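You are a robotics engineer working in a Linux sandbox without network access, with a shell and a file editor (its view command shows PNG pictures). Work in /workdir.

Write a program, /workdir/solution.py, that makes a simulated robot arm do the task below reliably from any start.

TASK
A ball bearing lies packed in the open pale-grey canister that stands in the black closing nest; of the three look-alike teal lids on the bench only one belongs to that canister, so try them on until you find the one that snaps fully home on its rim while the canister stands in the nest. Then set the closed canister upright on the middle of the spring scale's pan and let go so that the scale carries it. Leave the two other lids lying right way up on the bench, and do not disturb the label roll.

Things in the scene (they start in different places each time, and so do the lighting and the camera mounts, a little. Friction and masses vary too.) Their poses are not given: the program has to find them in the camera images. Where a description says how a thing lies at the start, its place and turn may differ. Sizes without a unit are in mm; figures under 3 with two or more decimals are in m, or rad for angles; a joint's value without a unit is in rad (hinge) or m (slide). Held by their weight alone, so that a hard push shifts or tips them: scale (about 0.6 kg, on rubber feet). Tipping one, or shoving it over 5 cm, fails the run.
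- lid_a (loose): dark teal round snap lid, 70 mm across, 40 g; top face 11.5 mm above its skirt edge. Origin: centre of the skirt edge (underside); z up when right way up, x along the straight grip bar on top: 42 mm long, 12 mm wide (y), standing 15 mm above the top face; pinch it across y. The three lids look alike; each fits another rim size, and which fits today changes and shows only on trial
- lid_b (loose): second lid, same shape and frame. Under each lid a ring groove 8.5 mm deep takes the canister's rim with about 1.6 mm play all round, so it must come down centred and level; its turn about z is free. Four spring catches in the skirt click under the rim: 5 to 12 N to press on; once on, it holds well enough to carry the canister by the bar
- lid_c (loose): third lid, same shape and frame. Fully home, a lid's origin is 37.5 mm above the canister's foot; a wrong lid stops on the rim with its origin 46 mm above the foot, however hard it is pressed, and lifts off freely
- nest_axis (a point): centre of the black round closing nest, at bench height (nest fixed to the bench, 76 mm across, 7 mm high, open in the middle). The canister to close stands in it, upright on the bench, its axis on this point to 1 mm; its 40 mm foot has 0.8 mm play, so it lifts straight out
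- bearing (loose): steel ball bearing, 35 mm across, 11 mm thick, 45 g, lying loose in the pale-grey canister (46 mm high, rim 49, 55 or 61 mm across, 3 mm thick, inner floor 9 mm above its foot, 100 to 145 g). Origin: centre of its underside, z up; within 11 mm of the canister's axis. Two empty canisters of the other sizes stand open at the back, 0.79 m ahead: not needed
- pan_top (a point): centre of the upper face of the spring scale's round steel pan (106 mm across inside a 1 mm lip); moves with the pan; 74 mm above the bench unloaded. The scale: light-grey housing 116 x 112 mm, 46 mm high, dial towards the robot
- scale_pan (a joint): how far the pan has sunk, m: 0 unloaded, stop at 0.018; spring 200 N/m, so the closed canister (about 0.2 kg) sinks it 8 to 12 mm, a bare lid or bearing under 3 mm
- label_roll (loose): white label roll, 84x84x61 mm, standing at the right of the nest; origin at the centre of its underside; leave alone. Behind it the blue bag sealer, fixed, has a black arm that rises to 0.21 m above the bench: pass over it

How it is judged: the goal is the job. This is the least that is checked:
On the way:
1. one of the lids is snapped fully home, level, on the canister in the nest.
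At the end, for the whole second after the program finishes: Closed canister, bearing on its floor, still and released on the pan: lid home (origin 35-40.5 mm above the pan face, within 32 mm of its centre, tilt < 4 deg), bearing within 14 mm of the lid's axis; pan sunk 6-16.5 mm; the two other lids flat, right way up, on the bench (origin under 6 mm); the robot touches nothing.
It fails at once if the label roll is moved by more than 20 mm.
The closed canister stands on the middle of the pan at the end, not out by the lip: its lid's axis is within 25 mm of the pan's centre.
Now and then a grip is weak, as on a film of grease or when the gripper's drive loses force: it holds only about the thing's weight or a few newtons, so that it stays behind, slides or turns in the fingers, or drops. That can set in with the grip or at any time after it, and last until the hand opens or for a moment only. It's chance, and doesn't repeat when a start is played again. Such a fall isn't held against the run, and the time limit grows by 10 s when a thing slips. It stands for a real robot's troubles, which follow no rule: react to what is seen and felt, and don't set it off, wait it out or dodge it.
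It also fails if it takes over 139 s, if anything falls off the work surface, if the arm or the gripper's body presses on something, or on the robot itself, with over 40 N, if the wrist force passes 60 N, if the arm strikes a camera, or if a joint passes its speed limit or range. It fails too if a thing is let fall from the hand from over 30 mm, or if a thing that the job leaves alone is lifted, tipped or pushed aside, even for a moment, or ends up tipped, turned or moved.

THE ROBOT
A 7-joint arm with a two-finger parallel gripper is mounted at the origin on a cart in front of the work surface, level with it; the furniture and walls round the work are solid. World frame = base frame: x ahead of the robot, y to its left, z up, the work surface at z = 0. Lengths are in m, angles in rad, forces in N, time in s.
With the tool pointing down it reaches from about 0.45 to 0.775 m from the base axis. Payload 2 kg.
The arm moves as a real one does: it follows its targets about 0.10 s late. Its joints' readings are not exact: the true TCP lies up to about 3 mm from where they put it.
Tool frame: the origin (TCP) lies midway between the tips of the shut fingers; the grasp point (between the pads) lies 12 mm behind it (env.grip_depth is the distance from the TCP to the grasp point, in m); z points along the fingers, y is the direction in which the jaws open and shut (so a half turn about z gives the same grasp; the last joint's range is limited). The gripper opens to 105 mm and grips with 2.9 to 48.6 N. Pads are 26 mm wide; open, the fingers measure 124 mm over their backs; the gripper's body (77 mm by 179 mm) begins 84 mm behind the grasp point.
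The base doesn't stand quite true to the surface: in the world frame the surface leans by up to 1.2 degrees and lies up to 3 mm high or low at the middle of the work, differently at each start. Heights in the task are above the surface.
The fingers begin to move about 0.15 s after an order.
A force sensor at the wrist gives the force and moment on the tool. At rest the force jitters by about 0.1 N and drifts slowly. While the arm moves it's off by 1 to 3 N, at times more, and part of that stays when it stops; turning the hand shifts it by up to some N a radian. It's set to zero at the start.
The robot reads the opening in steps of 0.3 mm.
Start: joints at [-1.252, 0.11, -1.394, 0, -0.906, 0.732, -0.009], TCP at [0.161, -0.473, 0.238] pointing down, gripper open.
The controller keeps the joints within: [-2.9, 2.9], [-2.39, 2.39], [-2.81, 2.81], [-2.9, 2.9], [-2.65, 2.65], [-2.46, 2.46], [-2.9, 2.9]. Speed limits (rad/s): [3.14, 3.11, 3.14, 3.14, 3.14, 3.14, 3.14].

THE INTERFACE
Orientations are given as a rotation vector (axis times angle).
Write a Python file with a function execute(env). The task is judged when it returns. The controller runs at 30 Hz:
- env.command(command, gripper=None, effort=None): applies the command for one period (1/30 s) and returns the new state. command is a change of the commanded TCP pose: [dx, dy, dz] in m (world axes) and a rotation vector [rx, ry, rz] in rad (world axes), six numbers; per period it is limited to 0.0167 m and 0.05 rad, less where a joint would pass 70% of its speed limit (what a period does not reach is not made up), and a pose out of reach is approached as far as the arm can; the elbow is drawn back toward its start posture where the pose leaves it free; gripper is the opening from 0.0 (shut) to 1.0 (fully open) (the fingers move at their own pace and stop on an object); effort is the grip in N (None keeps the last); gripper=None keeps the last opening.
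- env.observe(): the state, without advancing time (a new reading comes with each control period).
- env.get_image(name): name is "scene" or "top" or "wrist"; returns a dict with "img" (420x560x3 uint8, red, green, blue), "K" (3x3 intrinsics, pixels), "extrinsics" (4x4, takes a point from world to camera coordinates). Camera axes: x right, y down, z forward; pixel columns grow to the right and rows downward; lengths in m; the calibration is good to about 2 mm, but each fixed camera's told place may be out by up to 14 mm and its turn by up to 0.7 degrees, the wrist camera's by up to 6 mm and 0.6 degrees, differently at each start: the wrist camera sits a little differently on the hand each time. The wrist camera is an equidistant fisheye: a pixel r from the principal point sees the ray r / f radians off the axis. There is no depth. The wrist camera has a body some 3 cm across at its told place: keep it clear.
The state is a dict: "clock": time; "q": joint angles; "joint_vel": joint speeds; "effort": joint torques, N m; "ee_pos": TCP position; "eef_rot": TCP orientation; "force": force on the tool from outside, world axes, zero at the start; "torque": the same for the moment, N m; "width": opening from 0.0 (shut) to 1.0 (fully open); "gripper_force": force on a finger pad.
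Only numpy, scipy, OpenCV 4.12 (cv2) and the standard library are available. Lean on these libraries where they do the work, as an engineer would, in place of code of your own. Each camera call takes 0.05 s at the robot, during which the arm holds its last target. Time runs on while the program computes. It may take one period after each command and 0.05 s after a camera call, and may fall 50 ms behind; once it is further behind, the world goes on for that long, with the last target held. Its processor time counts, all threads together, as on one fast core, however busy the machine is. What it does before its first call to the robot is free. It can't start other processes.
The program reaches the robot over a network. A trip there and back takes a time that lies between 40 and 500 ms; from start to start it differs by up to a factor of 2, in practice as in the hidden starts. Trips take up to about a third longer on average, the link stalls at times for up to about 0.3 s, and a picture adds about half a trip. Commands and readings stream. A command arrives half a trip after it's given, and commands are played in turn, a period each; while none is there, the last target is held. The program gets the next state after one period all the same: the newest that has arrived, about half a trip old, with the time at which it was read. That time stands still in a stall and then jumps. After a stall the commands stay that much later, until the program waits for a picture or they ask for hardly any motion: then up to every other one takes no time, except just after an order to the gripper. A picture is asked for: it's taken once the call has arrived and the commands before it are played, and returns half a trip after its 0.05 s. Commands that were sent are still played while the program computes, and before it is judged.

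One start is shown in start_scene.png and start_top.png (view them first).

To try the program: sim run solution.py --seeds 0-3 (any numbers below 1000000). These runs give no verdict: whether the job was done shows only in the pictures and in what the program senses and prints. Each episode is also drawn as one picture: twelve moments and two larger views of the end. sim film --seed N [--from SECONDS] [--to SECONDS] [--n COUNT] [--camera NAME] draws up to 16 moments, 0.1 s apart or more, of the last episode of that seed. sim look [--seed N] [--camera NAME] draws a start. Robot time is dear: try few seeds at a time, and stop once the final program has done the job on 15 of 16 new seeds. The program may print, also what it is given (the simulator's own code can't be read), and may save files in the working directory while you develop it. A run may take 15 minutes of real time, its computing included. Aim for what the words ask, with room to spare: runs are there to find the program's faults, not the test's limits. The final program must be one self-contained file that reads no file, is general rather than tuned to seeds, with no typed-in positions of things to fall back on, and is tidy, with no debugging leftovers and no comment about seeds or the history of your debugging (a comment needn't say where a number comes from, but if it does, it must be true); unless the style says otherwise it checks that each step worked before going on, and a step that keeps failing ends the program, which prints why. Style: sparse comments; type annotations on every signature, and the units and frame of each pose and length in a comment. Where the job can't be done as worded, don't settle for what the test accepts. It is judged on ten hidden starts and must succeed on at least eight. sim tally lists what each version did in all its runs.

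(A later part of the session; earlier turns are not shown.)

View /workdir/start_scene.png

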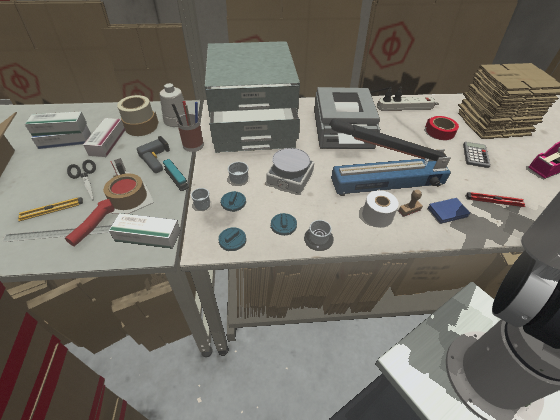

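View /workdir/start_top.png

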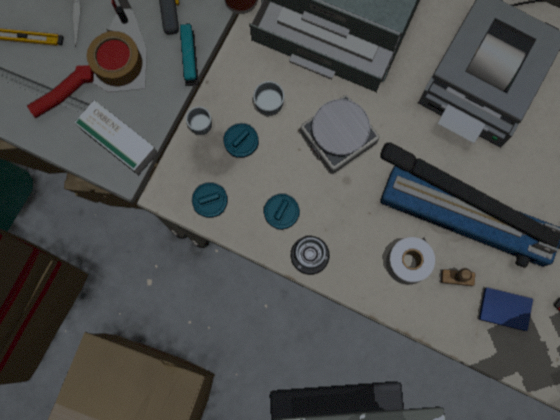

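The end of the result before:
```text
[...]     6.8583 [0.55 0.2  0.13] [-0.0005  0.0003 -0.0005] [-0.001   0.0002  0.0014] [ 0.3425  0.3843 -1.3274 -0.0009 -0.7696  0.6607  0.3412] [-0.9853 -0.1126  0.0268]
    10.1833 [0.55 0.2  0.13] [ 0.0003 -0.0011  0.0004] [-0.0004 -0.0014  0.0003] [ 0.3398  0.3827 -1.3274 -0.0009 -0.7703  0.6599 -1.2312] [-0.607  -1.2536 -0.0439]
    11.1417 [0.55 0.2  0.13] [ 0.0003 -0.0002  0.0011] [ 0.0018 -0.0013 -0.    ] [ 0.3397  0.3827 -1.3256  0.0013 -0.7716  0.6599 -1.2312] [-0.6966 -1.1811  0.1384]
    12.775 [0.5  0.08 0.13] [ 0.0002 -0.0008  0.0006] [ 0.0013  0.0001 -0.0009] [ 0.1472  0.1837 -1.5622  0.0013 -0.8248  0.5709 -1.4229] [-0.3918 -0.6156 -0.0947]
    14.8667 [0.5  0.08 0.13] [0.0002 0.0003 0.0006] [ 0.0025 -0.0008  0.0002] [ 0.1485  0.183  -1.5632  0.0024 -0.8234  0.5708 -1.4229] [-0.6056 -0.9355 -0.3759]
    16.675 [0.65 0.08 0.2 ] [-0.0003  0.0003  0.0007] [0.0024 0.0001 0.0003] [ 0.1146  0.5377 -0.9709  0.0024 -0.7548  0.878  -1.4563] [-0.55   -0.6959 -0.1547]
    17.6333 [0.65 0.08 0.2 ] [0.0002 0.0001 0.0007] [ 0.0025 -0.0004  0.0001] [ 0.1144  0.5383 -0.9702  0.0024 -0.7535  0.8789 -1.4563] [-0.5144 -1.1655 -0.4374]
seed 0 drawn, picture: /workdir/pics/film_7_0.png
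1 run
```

```bash
cd /workdir; cat > v3.py <<'E'
import numpy as np, pickle, glob, cv2
log,pics=pickle.load(open(sorted(glob.glob('d/p1_*'))[-1],'rb'))
t=[p[1]['img'] for p in pics]
cv2.imwrite('pics/o.png',np.vstack([np.hstack(t[i:i+3]) for i in (0,3,6)])[...,::-1])
np.set_printoptions(precision=4, suppress=True,linewidth=200)
for c,s in log[105:175]: print(round(s['clock'],3),c,s['ee_pos'],s['force'])
E
python3 v3.py
```

View /workdir/pics/o.png

View /workdir/pics/film_7_0.png

```text
3.95 [0.5265 0.0689 0.2576] [ 0.4991 -0.0004  0.3003] [-0.9993  0.055  -0.1743]
3.983 [0.5295 0.0766 0.2528] [0.4996 0.0003 0.3001] [-1.2651 -0.3325  0.4527]
4.008 [0.5324 0.0842 0.2482] [0.4999 0.0011 0.2998] [-1.0352 -0.1829  0.0616]
4.05 [0.5352 0.0916 0.2436] [0.5007 0.0033 0.2988] [-0.9841 -0.8146  0.2579]
4.075 [0.5379 0.0986 0.2393] [0.5014 0.0053 0.2979] [-0.6669 -1.3609  0.7872]
4.117 [0.5404 0.1051 0.2353] [0.5034 0.0098 0.2959] [-0.8222 -1.8486  0.4259]
4.15 [0.5427 0.1111 0.2316] [0.5061 0.0145 0.2937] [-0.7886 -1.5288 -0.0491]
4.183 [0.5448 0.1165 0.2283] [0.509  0.02   0.2909] [-0.54   -2.0564  0.2856]
4.217 [0.5466 0.1211 0.2255] [0.5119 0.0262 0.2877] [-0.4656 -1.6915  1.2231]
4.25 [0.548  0.1248 0.2232] [0.5146 0.0329 0.2838] [-0.5094 -1.4491  0.9778]
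4.283 [0.5491 0.1276 0.2215] [0.5173 0.04   0.2795] [-0.8564 -0.5104  0.2288]
4.317 [0.5498 0.1294 0.2204] [0.52   0.0475 0.2749] [-0.9117 -0.277   0.1014]
4.35 [0.55 0.13 0.22] [0.5228 0.0551 0.2701] [-0.5084 -1.2252 -1.0328]
4.383 [0.55 0.13 0.22] [0.5256 0.0629 0.2651] [-2.4294  0.7254 -0.256 ]
4.417 [0.55 0.13 0.22] [0.5282 0.0707 0.2598] [-1.8339  0.3485  0.2933]
4.45 [0.55 0.13 0.22] [0.5305 0.0783 0.2543] [-0.0069  0.6054 -1.0401]
4.483 [0.55 0.13 0.22] [0.5326 0.0858 0.2487] [-0.8202  0.7948 -0.7199]
4.508 [0.55 0.13 0.22] [0.534  0.0912 0.2445] [-0.3045  0.1698 -1.0597]
4.542 [0.55 0.13 0.22] [0.536  0.0981 0.2394] [-0.0379  1.2966 -1.2524]
4.583 [0.55 0.13 0.22] [0.5386 0.1061 0.2339] [-0.4506 -0.0686 -0.7292]
4.617 [0.55 0.13 0.22] [0.5408 0.112  0.2301] [-0.7721 -0.0499 -0.607 ]
5.242 [0.55 0.13 0.22] [0.5498 0.1302 0.2203] [-1.0178 -0.3048 -0.2017]
5.275 [0.55 0.13 0.22] [0.5498 0.1302 0.2203] [-1.0289 -0.3394 -0.226 ]
5.308 [0.55 0.13 0.22] [0.5498 0.1302 0.2203] [-0.9555 -0.2956 -0.3332]
5.342 [0.55   0.1306 0.2192] [0.5498 0.1302 0.2203] [-0.975  -0.2762 -0.2093]
5.367 [0.55   0.1324 0.2169] [0.5498 0.1302 0.2203] [-0.8833 -0.232  -0.2059]
5.408 [0.55   0.1352 0.2133] [0.5499 0.1302 0.2203] [-1.0071 -0.1536 -0.2488]
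5.442 [0.55   0.1388 0.2086] [0.5499 0.1302 0.2203] [-1.099  -0.23   -0.1317]
5.467 [0.55   0.1432 0.203 ] [0.5499 0.1302 0.2203] [-0.999  -0.2173 -0.2103]
5.5 [0.55   0.1481 0.1967] [0.5499 0.1302 0.2203] [-1.0531 -0.2896 -0.3354]
5.542 [0.55   0.1535 0.1898] [0.5499 0.1302 0.2203] [-0.9351 -0.3433 -0.3148]
5.575 [0.55   0.1592 0.1825] [0.5499 0.1302 0.2203] [-0.9308 -0.2451 -0.353 ]
5.608 [0.55  0.165 0.175] [0.5499 0.1302 0.2203] [-0.9324 -0.2171 -0.1696]
5.642 [0.55   0.1708 0.1675] [0.5499 0.1302 0.2203] [-0.9756 -0.244  -0.2849]
5.675 [0.55   0.1765 0.1602] [0.5499 0.1302 0.2203] [-0.8628 -0.2682 -0.1929]
5.7 [0.55   0.1819 0.1533] [0.5499 0.1302 0.2203] [-1.0912 -0.2573 -0.2525]
5.742 [0.55   0.1868 0.147 ] [0.5501 0.1303 0.2203] [-0.93   -0.4229  0.1773]
5.775 [0.55   0.1912 0.1414] [0.5509 0.1305 0.2204] [-1.145  -1.184  -0.1259]
5.808 [0.55   0.1948 0.1367] [0.5522 0.1315 0.2204] [-0.7171 -0.9196  0.7588]
5.842 [0.55   0.1976 0.1331] [0.5537 0.1335 0.2195] [ 0.0312 -1.516   1.0325]
5.875 [0.55   0.1994 0.1308] [0.5548 0.1366 0.2168] [-0.0021 -1.6593  2.0377]
5.908 [0.55 0.2  0.13] [0.5551 0.1406 0.2121] [ 0.0609 -1.4586  1.6902]
5.933 [0.55 0.2  0.13] [0.5548 0.144  0.2075] [0.782  0.0164 1.8167]
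5.975 [0.55 0.2  0.13] [0.5537 0.1499 0.1988] [-0.2174 -1.1205  1.2273]
6.008 [0.55 0.2  0.13] [0.5528 0.1551 0.1911] [-0.5696  0.2649  0.94  ]
6.042 [0.55 0.2  0.13] [0.5521 0.1607 0.1831] [-0.0554 -0.7778  0.6378]
6.075 [0.55 0.2  0.13] [0.5515 0.1665 0.175 ] [-0.9032  0.8839  0.1616]
6.108 [0.55 0.2  0.13] [0.551  0.1723 0.167 ] [-0.55    0.2429  0.0335]
6.142 [0.55 0.2  0.13] [0.5505 0.178  0.1593] [-1.4373  0.5043  0.0608]
6.167 [0.55 0.2  0.13] [0.5501 0.182  0.1539] [-1.2335 -0.4665  0.2315]
6.8 [0.55 0.2  0.13] [0.5495 0.2003 0.1295] [-0.8739 -0.0745  0.1335]
6.825 [0.55 0.2  0.13] [0.5495 0.2003 0.1295] [-0.8022 -0.0853  0.0567]
6.858 [0.55 0.2  0.13] [0.5495 0.2003 0.1295] [-0.9853 -0.1126  0.0268]
6.9 [0.55 0.2  0.13] [0.5495 0.2003 0.1295] [-0.9585 -0.1873  0.1252]
6.925 [0.55 0.2  0.13] [0.5495 0.2003 0.1295] [-0.8931 -0.001  -0.019 ]
6.958 [0.55 0.2  0.13] [0.5495 0.2003 0.1295] [-0.9008 -0.0722 -0.0199]
7.0 [0.55 0.2  0.13] [0.5495 0.2003 0.1295] [-0.8946  0.0351  0.0354]
7.025 [0.55 0.2  0.13] [0.5495 0.2003 0.1295] [-0.8295 -0.0765 -0.0415]
7.067 [0.55 0.2  0.13] [0.5495 0.2003 0.1295] [-0.8826 -0.1061  0.0493]
7.1 [0.55 0.2  0.13] [0.5495 0.2003 0.1295] [-0.8896 -0.0035  0.0283]
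7.133 [0.55 0.2  0.13] [0.5495 0.2003 0.1295] [-0.9508 -0.0976 -0.031 ]
7.167 [0.55 0.2  0.13] [0.5495 0.2003 0.1295] [-0.8827 -0.072   0.0546]
7.2 [0.55 0.2  0.13] [0.5495 0.2003 0.1295] [-0.8769 -0.0239 -0.0264]
7.233 [0.55 0.2  0.13] [0.5495 0.2003 0.1295] [-0.8521 -0.0545  0.0435]
7.258 [0.55 0.2  0.13] [0.5495 0.2003 0.1295] [-0.9403 -0.1153  0.0297]
7.3 [0.55 0.2  0.13] [0.5495 0.2003 0.1295] [-0.8522 -0.0711  0.    ]
7.333 [0.55 0.2  0.13] [0.5495 0.2003 0.1296] [-0.9052 -0.1815 -0.1746]
7.35 [0.55 0.2  0.13] [0.5496 0.2003 0.1297] [-0.5661 -0.1129  0.3184]
7.4 [0.55 0.2  0.13] [0.5496 0.2003 0.1299] [-0.8104 -0.1309  0.3636]
7.433 [0.55 0.2  0.13] [0.5497 0.2003 0.1301] [-0.7806 -0.1659 -0.1921]
```

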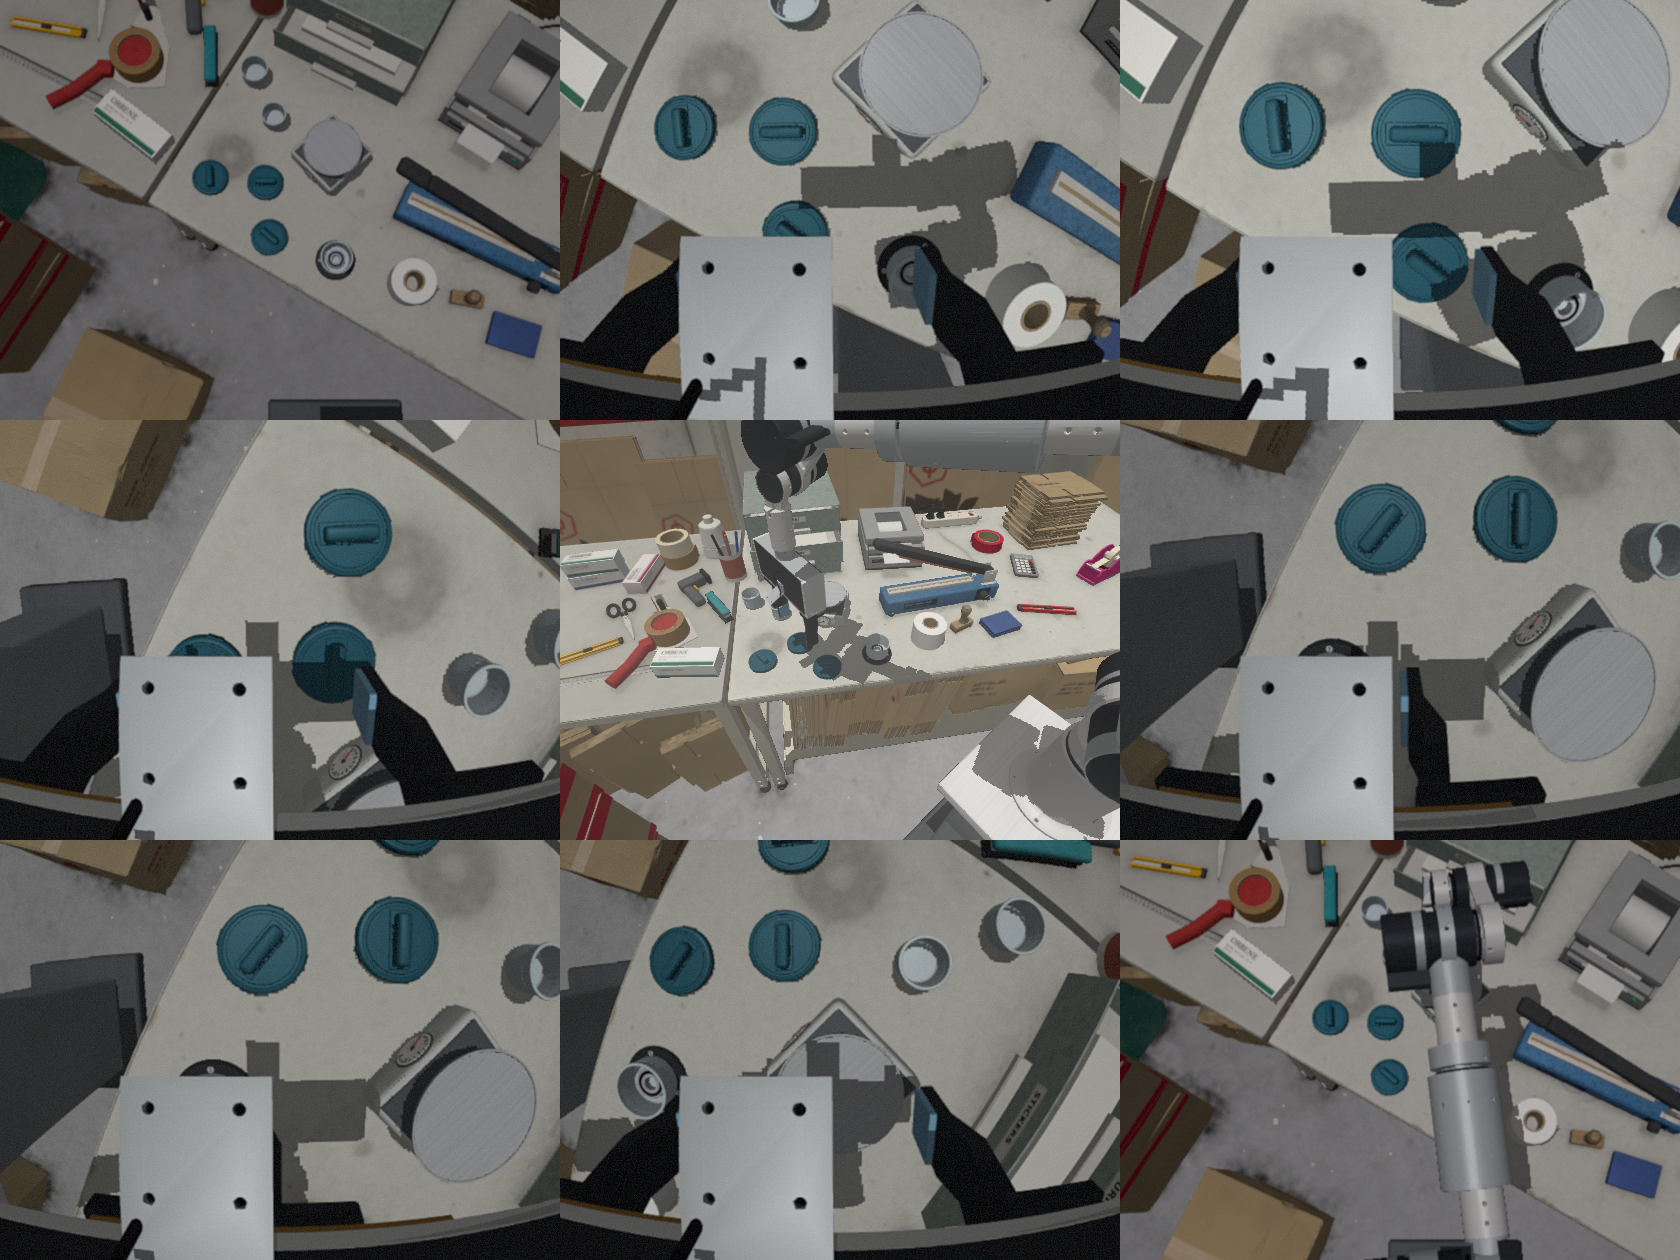

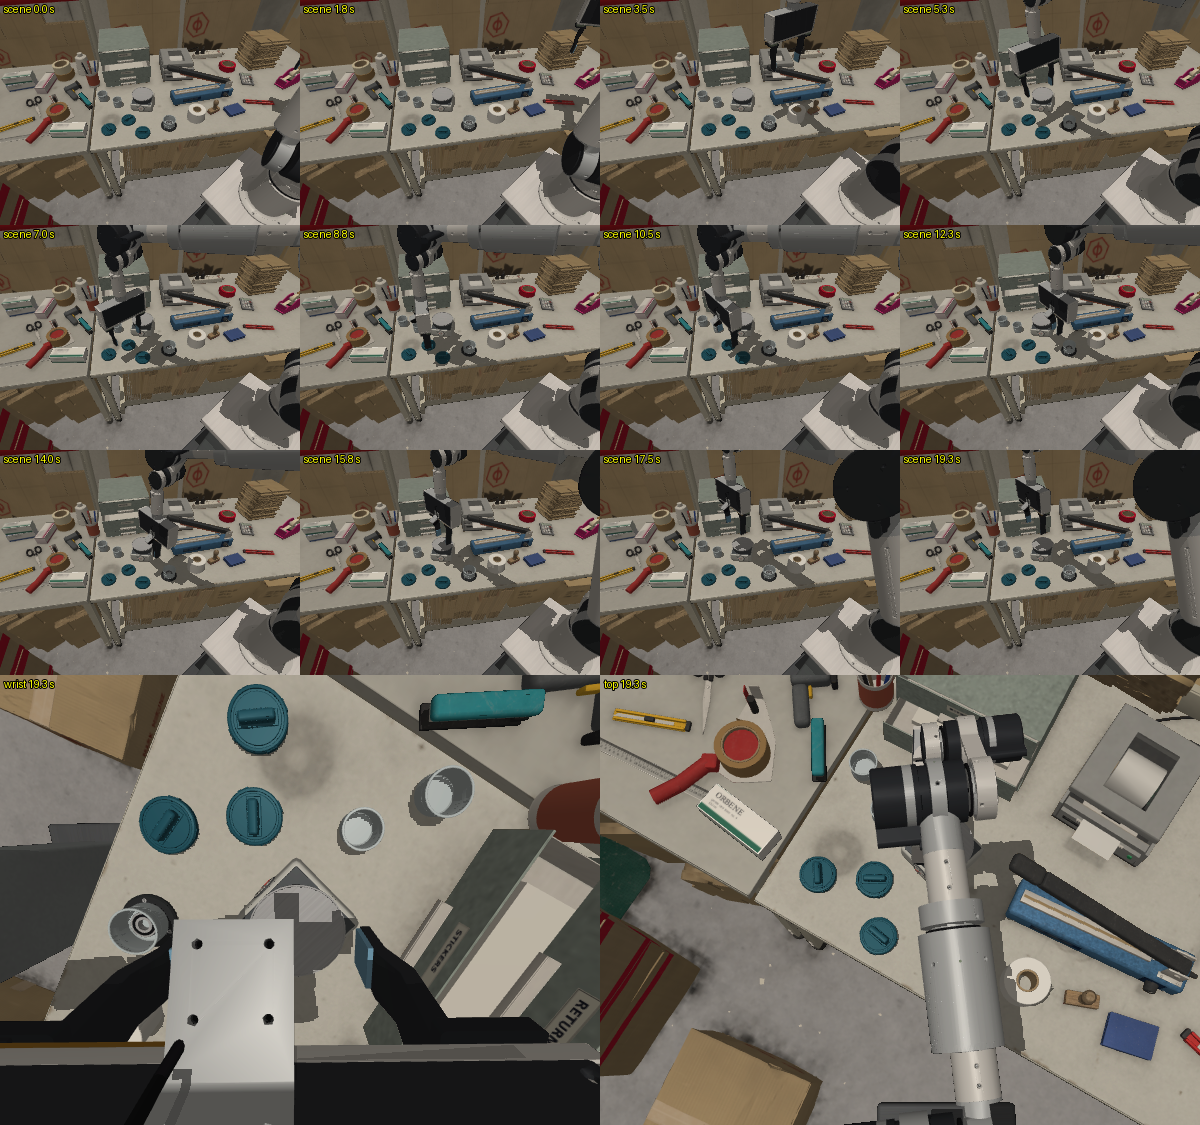

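```bash
cd /workdir; cat > v3.py <<'E'
import numpy as np, pickle, glob, cv2
log,pics=pickle.load(open(sorted(glob.glob('d/p1_*'))[-1],'rb'))
t=[p[1]['img'] for p in pics]
def z(i,x,y): return cv2.resize(t[i][y-55:y+55,x-55:x+55],None,fx=5,fy=5,interpolation=cv2.INTER_NEAREST)
cv2.imwrite('pics/o.png',np.vstack([np.hstack([z(2,296,133),z(2,163,126),z(3,348,112)]),np.hstack([z(7,88,240),z(6,262,110),z(2,447,305)])])[...,::-1])
E
python3 v3.py
```

View /workdir/pics/o.png

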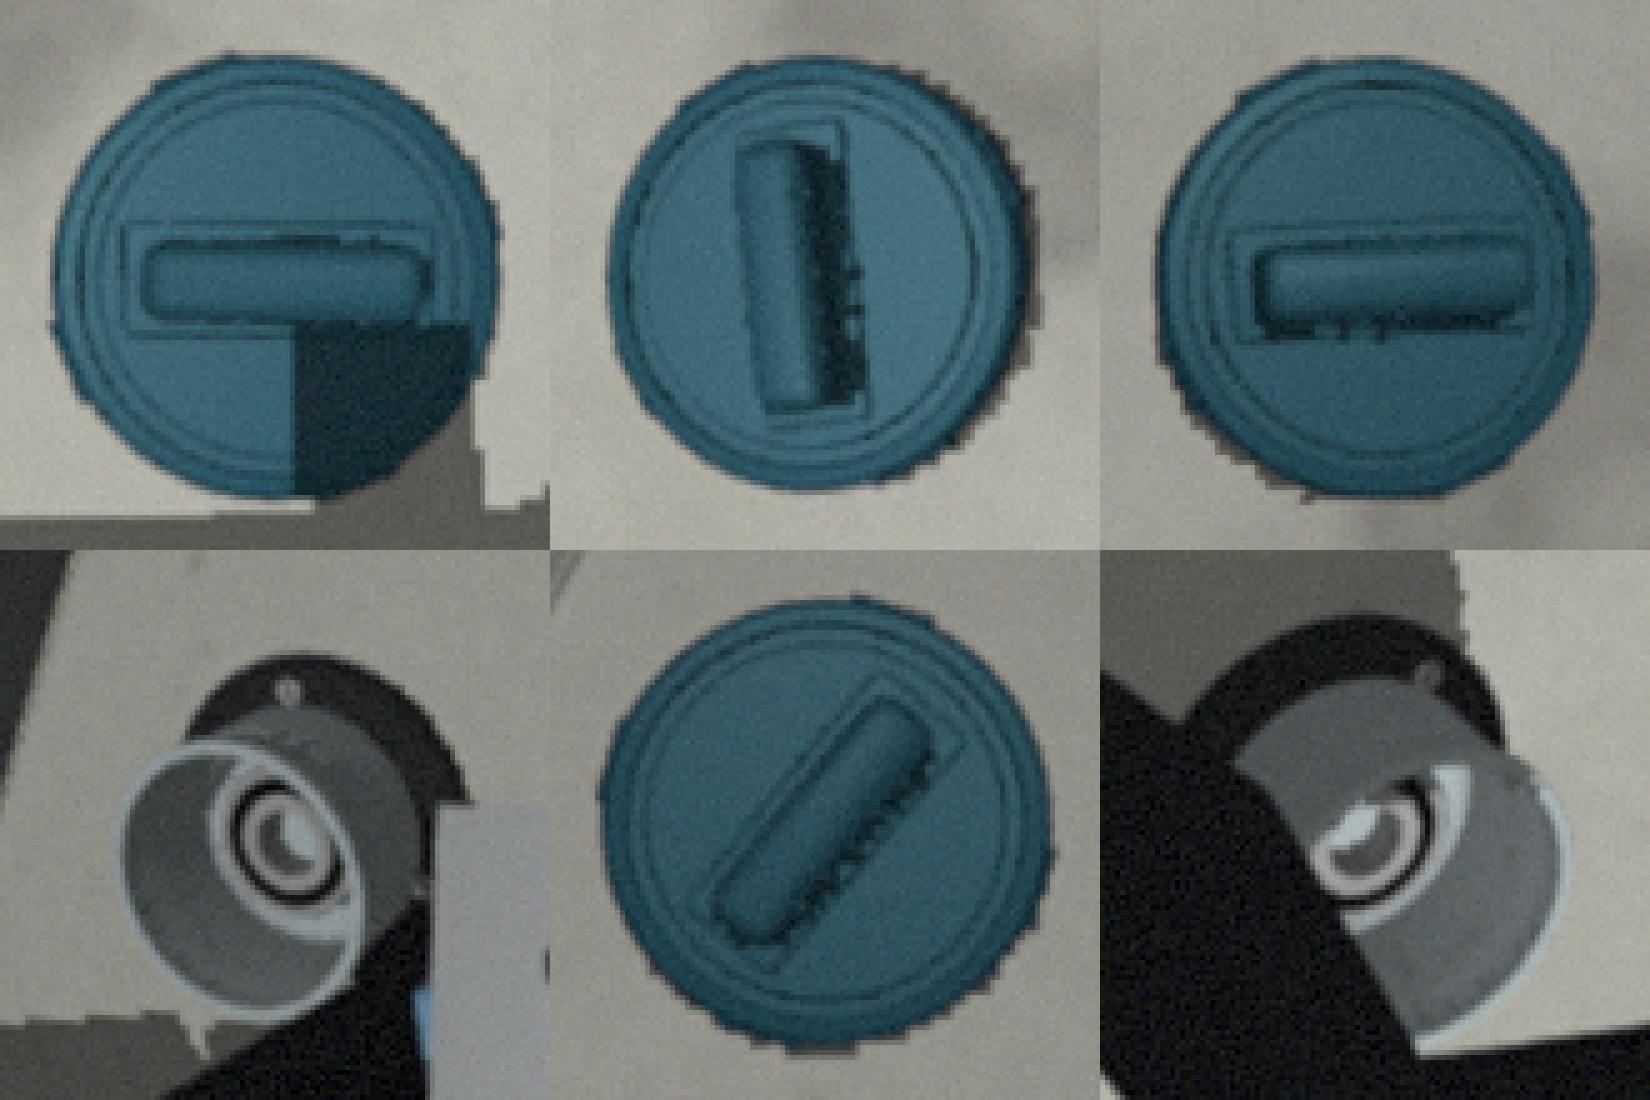

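```bash
cd /workdir; cat > solution.py <<'E'
"""Close the canister with the lid that fits and stand it on the scale.

Lengths are in m, angles in rad, forces in N. Positions are in the world (base) frame
unless a comment says otherwise; heights are measured from the bench.
"""
from __future__ import annotations

from dataclasses import dataclass
from typing import Any

import cv2
import numpy as np
from scipy.ndimage import gaussian_filter1d, map_coordinates
from scipy.optimize import least_squares
from scipy.spatial.transform import Rotation

Array = np.ndarray
cv2.setNumThreads(1)

# Sizes and heights of the things, m.
LID_RADIUS, LID_TOP, BAR_TOP, BAR_WIDTH = 0.035, 0.0115, 0.0265, 0.012
NEST_RADIUS, NEST_TOP = 0.038, 0.007
RIM_RADII, RIM_TOP, LID_HOME = (0.0245, 0.0275, 0.0305), 0.046, 0.0375
PAN_RADIUS, PAN_TOP = 0.054, 0.074
SEALER_TOP = 0.20
FULL_OPENING = 0.105

RATE = 30  # Hz


class Failure(Exception):
    """A step that could not be done; the message says why."""


# ---------------------------------------------------------------- pictures

@dataclass
class View:
    rgb: Array  # float32 picture
    K: Array
    extrinsics: Array  # world to camera, as told
    fisheye: bool

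    def pose(self, fix: Array) -> tuple[Array, Array]:
        """World-to-camera rotation and shift after `fix` (camera frame: m, then rad)."""
        turn = cv2.Rodrigues(fix[3:])[0]
        return turn @ self.extrinsics[:3, :3], turn @ self.extrinsics[:3, 3] + fix[:3]

    def origin(self, fix: Array) -> Array:
        turn, shift = self.pose(fix)
        return -turn.T @ shift

    def project(self, points: Array, fix: Array) -> Array:
        """Pixels (column, row) of world points."""
        turn, shift = self.pose(fix)
        cam = points @ turn.T + shift
        if self.fisheye:
            off_axis = np.linalg.norm(cam[..., :2], axis=-1, keepdims=True) + 1e-12
            flat = cam[..., :2] / off_axis * np.arctan2(off_axis, cam[..., 2:])
        else:
            flat = cam[..., :2] / cam[..., 2:]
        return flat * np.diag(self.K)[:2] + self.K[:2, 2]

    def rays(self, pixels: Array) -> Array:
        """Unit directions of fisheye pixels, camera frame."""
        flat = (pixels - self.K[:2, 2]) / np.diag(self.K)[:2]
        angle = np.linalg.norm(flat, axis=-1, keepdims=True)
        return np.concatenate([flat * np.sinc(angle / np.pi), np.cos(angle)], axis=-1)

    def flatten(self, centre: Array, half: float, step: float, fix: Array) -> tuple[Array, Array]:
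        """The level square round `centre` as a picture (columns x, rows y), and its points."""
        count = round(half / step)
        x, y = np.meshgrid(*[np.arange(-count, count + 1) * step] * 2)
        points = centre + np.stack([x, y, np.zeros_like(x)], axis=-1)
        pixels = self.project(points, fix).astype(np.float32)
        return cv2.remap(self.rgb, pixels, None, cv2.INTER_LINEAR, borderMode=cv2.BORDER_REPLICATE), points


def teal(rgb: Array) -> Array:
    """Linear in the colour, and near zero on grey things whether lit or shaded."""
    return (rgb[..., 1] + rgb[..., 2]) / 2 - rgb[..., 0]


def teal_mask(rgb: Array) -> Array:
    rgb = cv2.GaussianBlur(rgb, (0, 0), 1.0)
    green, blue = rgb[..., 1], rgb[..., 2]
    return (teal(rgb) > 0.18 * (green + blue) / 2 + 6) & (blue < 1.5 * green) & (blue > 0.9 * green)


def ring_kernel(radius: float) -> tuple[Array, Array]:
    """Weights on a circle of `radius` pixels, and each cell's bearing from the centre."""
    size = int(radius) + 4
    x, y = np.meshgrid(*[np.arange(-size, size + 1)] * 2)
    weights = np.exp(-0.5 * (np.hypot(x, y) - radius) ** 2)
    return weights / weights.sum(), np.arctan2(y, x)


def ring_score(rgb: Array, radius: float, dark_inside: bool) -> Array:
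    """For each pixel, how well edges follow a circle of `radius` pixels round it (at most 1)."""
    grey = np.log(cv2.GaussianBlur(rgb.mean(axis=-1), (0, 0), 1.0) + 10)
    gx, gy = (cv2.Sobel(grey, cv2.CV_32F, *order) / 8 for order in ((1, 0), (0, 1)))
    size, bearing = cv2.cartToPolar(gx, gy)
    strength = size / (size + (0.06 if dark_inside else 0.015))
    order = 1 if dark_inside else 2
    weights, radial = ring_kernel(radius)
    return sum(cv2.filter2D(strength * wave(order * bearing), -1, weights * wave(order * radial))
               for wave in (np.cos, np.sin))


def peak(score: Array, points: Array) -> tuple[Array, float]:
    index = np.unravel_index(np.argmax(score), score.shape)
    return points[index], float(score[index])


def spot_lids(rgb: Array, points: Array, step: float) -> list[Array]:
    """Centres of the lid-sized teal discs in a flattened picture, best first."""
    size = round((LID_RADIUS + 0.008) / step)
    distance = np.hypot(*np.meshgrid(*[np.arange(-size, size + 1) * step] * 2))
    disc = distance <= LID_RADIUS
    collar = ~disc & (distance <= size * step)
    kernel = disc / disc.sum() - 0.5 * collar / collar.sum()
    score = cv2.filter2D(teal_mask(rgb).astype(np.float32), -1, kernel, borderType=cv2.BORDER_CONSTANT)
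    lids = []
    while True:
        centre, best = peak(score, points)
        if best < 0.65:
            return lids
        lids.append(centre)
        score[np.linalg.norm(points - centre, axis=-1) < 1.5 * LID_RADIUS] = 0


@dataclass
class Layout:
    """Where the things are: x, y in the world frame."""
    lids: list[Array]
    nest: Array
    pan: Array
    sealer_tip: Array


def read_layout(top: View) -> Layout:
    """Rough places of the things, from the overhead camera."""
    step, no_fix = 0.002, np.zeros(6)

    def level(height: float) -> tuple[Array, Array, Array]:
        rgb, points = top.flatten(np.array([0.55, 0.0, height]), 0.45, step, no_fix)
        reach = np.linalg.norm(points[..., :2], axis=-1)
        return rgb, points, (reach > 0.40) & (reach < 0.81)

    rgb, points, in_reach = level(NEST_TOP)
    lids = [lid[:2] for lid in spot_lids(rgb, points, step) if 0.40 < np.linalg.norm(lid[:2]) < 0.81][:3]
    if len(lids) < 3:
        raise Failure(f"the overhead camera shows {len(lids)} lids instead of three")
    for lid in lids:
        in_reach &= np.linalg.norm(points[..., :2] - lid, axis=-1) > 0.05
    nest, nest_score = peak(ring_score(rgb, NEST_RADIUS / step, True) * in_reach, points)

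    rgb, points, in_reach = level(PAN_TOP)
    pan, pan_score = peak(ring_score(rgb, PAN_RADIUS / step, False) * in_reach, points)
    if min(nest_score, pan_score) < 0.25:
        raise Failure("the overhead camera does not show both the nest and the scale")

    rgb, points, _ = level(SEALER_TOP)
    rgb = cv2.GaussianBlur(rgb, (0, 0), 1.0)
    blue = (rgb[..., 2] > 1.3 * rgb[..., 1]) & (rgb[..., 2] > 1.8 * rgb[..., 0] + 10)
    black = rgb.max(axis=-1) < 0.4 * np.percentile(rgb.max(axis=-1), 85)
    brush = cv2.getStructuringElement(cv2.MORPH_ELLIPSE, (7, 7))
    blobs = cv2.connectedComponents(cv2.morphologyEx(black.astype(np.uint8), cv2.MORPH_OPEN, brush))[1]
    beside_blue = blobs[(cv2.dilate(blue.astype(np.uint8), brush) > 0) & (blobs > 0)]
    if not len(beside_blue):
        raise Failure("the overhead camera does not show the sealer's arm")
    sealer = points[blobs == np.bincount(beside_blue).argmax()][:, :2]
    distance = np.linalg.norm(sealer - pan[:2], axis=1)
    tip = sealer[distance < distance.min() + 0.02].mean(axis=0)
    print('scores', nest_score, pan_score)
    return Layout(lids, nest[:2], pan[:2], tip)
E
cat > v4.py <<'E'
import pickle,glob,time,numpy as np
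from solution import *
np.set_printoptions(precision=3, suppress=True)
for f in sorted(glob.glob('d/start*')):
    im=pickle.load(open(f,'rb'))['top']; t=time.time()
    print(read_layout(View(im['img'].astype(np.float32),im['K'],im['extrinsics'],False)),time.time()-t)
E
python3 v4.py
```

```text
scores 0.7496976852416992 0.6300066709518433
Layout(lids=[array([0.67 , 0.258]), array([0.654, 0.144]), array([0.548, 0.192])], nest=array([0.544, 0.062]), pan=array([ 0.676, -0.018]), sealer_tip=array([ 0.61 , -0.066])) 0.41449689865112305
scores 0.7226057648658752 0.6231046915054321
Layout(lids=[array([0.642, 0.286]), array([0.634, 0.192]), array([0.52 , 0.234])], nest=array([0.532, 0.054]), pan=array([0.68 , 0.072]), sealer_tip=array([ 0.584, -0.055])) 0.3350026607513428
scores 0.6335549354553223 0.5716871023178101
Layout(lids=[array([0.634, 0.276]), array([0.622, 0.168]), array([0.514, 0.16 ])], nest=array([0.468, 0.034]), pan=array([0.674, 0.038]), sealer_tip=array([ 0.599, -0.077])) 0.33289027214050293
scores 0.6352759003639221 0.5895141363143921
Layout(lids=[array([0.67, 0.21]), array([0.59 , 0.312]), array([0.56, 0.17])], nest=array([0.504, 0.002]), pan=array([ 0.672, -0.028]), sealer_tip=array([ 0.592, -0.083])) 0.29475903511047363
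scores 0.6907601356506348 0.5713529586791992
Layout(lids=[array([0.612, 0.306]), array([0.642, 0.198]), array([0.524, 0.166])], nest=array([ 0.526, -0.008]), pan=array([0.694, 0.052]), sealer_tip=array([ 0.587, -0.075])) 0.2583637237548828
scores 0.7042863368988037 0.5967022180557251
Layout(lids=[array([0.632, 0.19 ]), array([0.596, 0.28 ]), array([0.486, 0.13 ])], nest=array([ 0.482, -0.008]), pan=array([0.66 , 0.016]), sealer_tip=array([ 0.581, -0.068])) 0.24439740180969238
```

```bash
cd /workdir; cat > p2.py <<'E'
import numpy as np, pickle, time, cv2, sys
exec(open('/workdir/solution.py').read().replace('from __future__ import annotations',''))
R=Rotation
def down(yaw): return R.from_euler('z',np.radians(yaw))*R.from_euler('x',np.pi)
def execute(env):
    np.set_printoptions(precision=4, suppress=True)
    s=env.observe(); st={'p':s['ee_pos'].copy(),'r':R.from_rotvec(s['eef_rot'])}
    log=[];pics=[]
    def move(p,r,v=0.4,w=1.4,g=None):
        p=np.array(p,float);d=p-st['p'];rv=(r*st['r'].inv()).as_rotvec()
        n=int(max(np.linalg.norm(d)/v,np.linalg.norm(rv)/w,0.3)*1.5*30)+1
        u=np.linspace(0,1,n+1);u=u*u*(3-2*u)
        for a,k in zip(np.diff(u),u[1:]):
            s=env.command(np.r_[d*a,rv*a],g); log.append((st['p']+d*k,s))
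        st['p']=p;st['r']=r
    def wait(n):
        for i in range(n): log.append((st['p'],env.command(np.zeros(6))))
    def pic(n='wrist'):
        wait(8);im=env.get_image(n);s=env.observe();pics.append((n,im,s))
        print(s['clock'],st['p'],s['ee_pos']-st['p'],(R.from_rotvec(s['eef_rot'])*st['r'].inv()).as_rotvec(),s['q'])
    def look(xy,z,yaw):
        r=down(yaw); o=r.apply([-0.0714,-0.0167,0]); move([xy[0]-o[0],xy[1]-o[1],z],r); pic()
    im=env.get_image('top');pics.append(('top',im,s))
    L=read_layout(View(im['img'].astype(np.float32),im['K'],im['extrinsics'],False))
    move([0.25,-0.40,0.28],down(120),g=0.3)
    look(np.mean(L.lids+[L.nest]*3,0),0.24,150)
    look(L.nest,0.11,150)
    look(L.nest,0.11,70)
    look(L.nest,0.11,200)
    look(L.pan,0.16,180)
    look(np.mean(L.lids,0),0.13,180)
    look(np.mean(L.lids,0),0.13,300)
    for l in L.lids: look(l,0.09,270)
    pickle.dump((log,pics),open('d/p2_%d.pkl'%int(time.time()*1000),'wb'))
E
sim run p2.py --seeds 0-2
cat > v3.py <<'E'
import numpy as np, pickle, glob, cv2
rows=[]
for f in sorted(glob.glob('d/p2_*'))[:2]:
    log,pics=pickle.load(open(f,'rb'))
    t=[p[1]['img'][:300] for p in pics[1:9]]
    rows+=[np.hstack(t[i:i+4]) for i in (0,4)]
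cv2.imwrite('pics/o.png',np.vstack(rows)[...,::-1])
E
python3 v3.py
```

View /workdir/pics/o.png

```text
seed 0: ran (23.26 s, 0.11 s of it while the program computed)
  peaks (forces smoothed over 0.04 s; joint_speed as a share of its limit): {'wrist_N': 1.98, 'joint_speed': 0.5}
  printed:
    scores 0.6332587003707886 0.5722789764404297
    4.15 [0.4755 0.1678 0.24  ] [-0.0002 -0.0001  0.0007] [ 0.0004 -0.0008 -0.0004] [ 0.3304  0.119  -1.3798  0.0001 -0.9035  0.7384  0.8544]
    5.6167 [0.4145 0.0842 0.11  ] [0.0005 0.0004 0.001 ] [-0.0009 -0.0015  0.0013] [ 0.1916 -0.0142 -1.8136 -0.0012 -0.8648  0.4761  0.7142]
    8.0 [0.5081 0.0954 0.11  ] [-0.     -0.0003  0.0006] [-0.0012  0.      0.0001] [ 0.1773  0.227  -1.5613 -0.0012 -0.7958  0.5578  2.0973]
    11.3 [0.3952 0.0253 0.11  ] [ 0.0004 -0.0009  0.0007] [-0.0011 -0.0016  0.0002] [ 0.0515 -0.0884 -1.883  -0.0012 -0.8836  0.4618 -0.2975]
    12.9917 [0.6026 0.0547 0.16  ] [-0.0004 -0.0007  0.0015] [ 0.0002 -0.0024 -0.0005] [ 0.0821  0.412  -1.221   0.     -0.7721  0.734   0.0826]
    14.5417 [0.5186 0.218  0.13  ] [-0.0001  0.0011  0.0007] [ 0.0006 -0.0016  0.0018] [ 0.392   0.3248 -1.3988 -0.     -0.7818  0.6345  0.3902]
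    17.6833 [0.6112 0.1311 0.13  ] [-0.0002 -0.0005  0.0005] [ 0.0012  0.0008 -0.0003] [ 0.2027  0.4879 -1.1915  0.0013 -0.7439  0.7189 -1.8916]
    19.1083 [0.6173 0.2046 0.09  ] [-0.0001 -0.0014 -0.0001] [ 0.0008  0.0018 -0.0012] [ 0.3104  0.5846 -1.1524  0.0013 -0.7006  0.7056 -1.2594]
    20.45 [0.6053 0.0966 0.09  ] [0.0003 0.0016 0.0005] [ 0.0024 -0.0007  0.0021] [ 0.1521  0.4876 -1.2832  0.0023 -0.7247  0.6451 -1.4213]
    21.7833 [0.4973 0.0886 0.09  ] [ 0.0005 -0.0004  0.0015] [ 0.0025 -0.0018 -0.0008] [ 0.1648  0.2162 -1.6186  0.0023 -0.7914  0.5133 -1.4057]
seed 1: ran (24.25 s, 0.11 s of it while the program computed)
  peaks (forces smoothed over 0.04 s; joint_speed as a share of its limit): {'wrist_N': 1.88, 'joint_speed': 0.48}
  printed:
    scores 0.7223060131072998 0.6248709559440613
    4.45 [0.5118 0.1958 0.24  ] [-0.0003 -0.      0.0007] [ 0.0003 -0.0007 -0.0002] [ 0.3573  0.2343 -1.2552  0.0001 -0.8668  0.7845  0.8811]
    6.0417 [0.4785 0.1042 0.11  ] [0.0004 0.0003 0.0009] [-0.0009 -0.0017  0.0009] [ 0.2066  0.1583 -1.6371 -0.0012 -0.8168  0.5279  0.7295]
    8.5083 [0.5721 0.1154 0.11  ] [-0.     -0.0003  0.0006] [-0.0013  0.0002  0.0001] [ 0.1917  0.3955 -1.3568 -0.0012 -0.757   0.6327  2.1116]
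    11.8917 [0.4592 0.0453 0.11  ] [ 0.0004 -0.0009  0.0007] [-0.0011 -0.0017  0.0003] [ 0.0877  0.0855 -1.7153 -0.0012 -0.8354  0.5038 -0.2613]
    13.475 [0.6086 0.0887 0.16  ] [-0.0004 -0.0007  0.0013] [ 0.0003 -0.002  -0.0005] [ 0.1365  0.4395 -1.1858 -0.     -0.7684  0.7459  0.137 ]
    15.1583 [0.5273 0.254  0.13  ] [0.     0.0013 0.0008] [ 0.0011 -0.0023  0.0019] [ 0.4434  0.383  -1.3265  0.     -0.7685  0.6611  0.4415]
    18.3917 [0.6199 0.1671 0.13  ] [ 0.     -0.001   0.0006] [-0.0001  0.0005 -0.0002] [ 0.2549  0.5333 -1.1309 -0.     -0.7323  0.7456 -1.8394]
    19.9 [0.6253 0.2146 0.09  ] [-0.0001 -0.001   0.0001] [ 0.0009  0.0015 -0.0007] [ 0.3216  0.6133 -1.112   0.0013 -0.6933  0.7242 -1.2487]
    21.3167 [0.6173 0.1206 0.09  ] [0.0002 0.0012 0.0006] [ 0.0023 -0.0005  0.0015] [ 0.1862  0.5285 -1.2281  0.0022 -0.7147  0.6694 -1.3865]
    22.7417 [0.5033 0.1626 0.09  ] [ 0.0007 -0.0005  0.0016] [ 0.0028 -0.0017 -0.0013] [ 0.3011  0.275  -1.5497  0.0022 -0.7766  0.5378 -1.269 ]
seed 2: ran (23.52 s, 0.12 s of it while the program computed)
  peaks (forces smoothed over 0.04 s; joint_speed as a share of its limit): {'wrist_N': 2.05, 'joint_speed': 0.48}
  printed:
    scores 0.7504016160964966 0.6287715435028076
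    4.325 [0.5305 0.1802 0.24  ] [-0.0003 -0.0001  0.0007] [ 0.0004 -0.0008 -0.0003] [ 0.3194  0.2667 -1.2183  0.0001 -0.8565  0.7992  0.8433]
    5.8083 [0.4905 0.1122 0.11  ] [0.0005 0.0003 0.001 ] [-0.0008 -0.0018  0.0008] [ 0.2173  0.1924 -1.5992 -0.0012 -0.8079  0.5406  0.7403]
    8.1917 [0.5841 0.1234 0.11  ] [-0.0001 -0.0004  0.0006] [-0.0013  0.0002  0.0001] [ 0.201   0.4295 -1.3132 -0.0012 -0.7491  0.6503  2.1209]
    11.525 [0.4712 0.0533 0.11  ] [ 0.0004 -0.0009  0.0007] [-0.001  -0.0017  0.0002] [ 0.1023  0.1183 -1.6808 -0.0012 -0.827   0.5139 -0.2467]
    13.0 [ 0.6046 -0.0013  0.16  ] [-0.0006 -0.0008  0.0011] [ 0.     -0.0018 -0.0007] [-0.0109  0.412  -1.221   0.     -0.7767  0.7301 -0.0102]
    14.7417 [0.5526 0.2147 0.13  ] [-0.0001 -0.0001  0.001 ] [ 0.0006 -0.0015 -0.0002] [ 0.3629  0.4015 -1.3023  0.     -0.7653  0.6709  0.3631]
    17.9 [0.6452 0.1278 0.13  ] [ 0.     -0.0002  0.0002] [0.0011 0.0007 0.0002] [ 0.1878  0.577  -1.0722  0.0012 -0.7196  0.7732 -1.9069]
    19.35 [0.6533 0.1866 0.09  ] [ 0.0001 -0.0013  0.0008] [ 0.0013  0.0005 -0.0011] [ 0.269   0.6622 -1.0412  0.0014 -0.6792  0.7591 -1.3008]
    20.6917 [0.6373 0.0726 0.09  ] [0.0004 0.0019 0.0004] [ 0.0025 -0.0006  0.0023] [ 0.1078  0.5613 -1.1836  0.0025 -0.7055  0.6903 -1.4658]
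    22.0417 [0.5313 0.1206 0.09  ] [ 0.0009 -0.0006  0.0021] [ 0.0031 -0.0028 -0.0016] [ 0.2118  0.3137 -1.5022  0.0025 -0.766   0.5563 -1.358 ]
seed 0 drawn, picture: /workdir/pics/film_10_0.png
seed 1 drawn, picture: /workdir/pics/film_10_1.png
seed 2 drawn, picture: /workdir/pics/film_10_2.png
3 run
```

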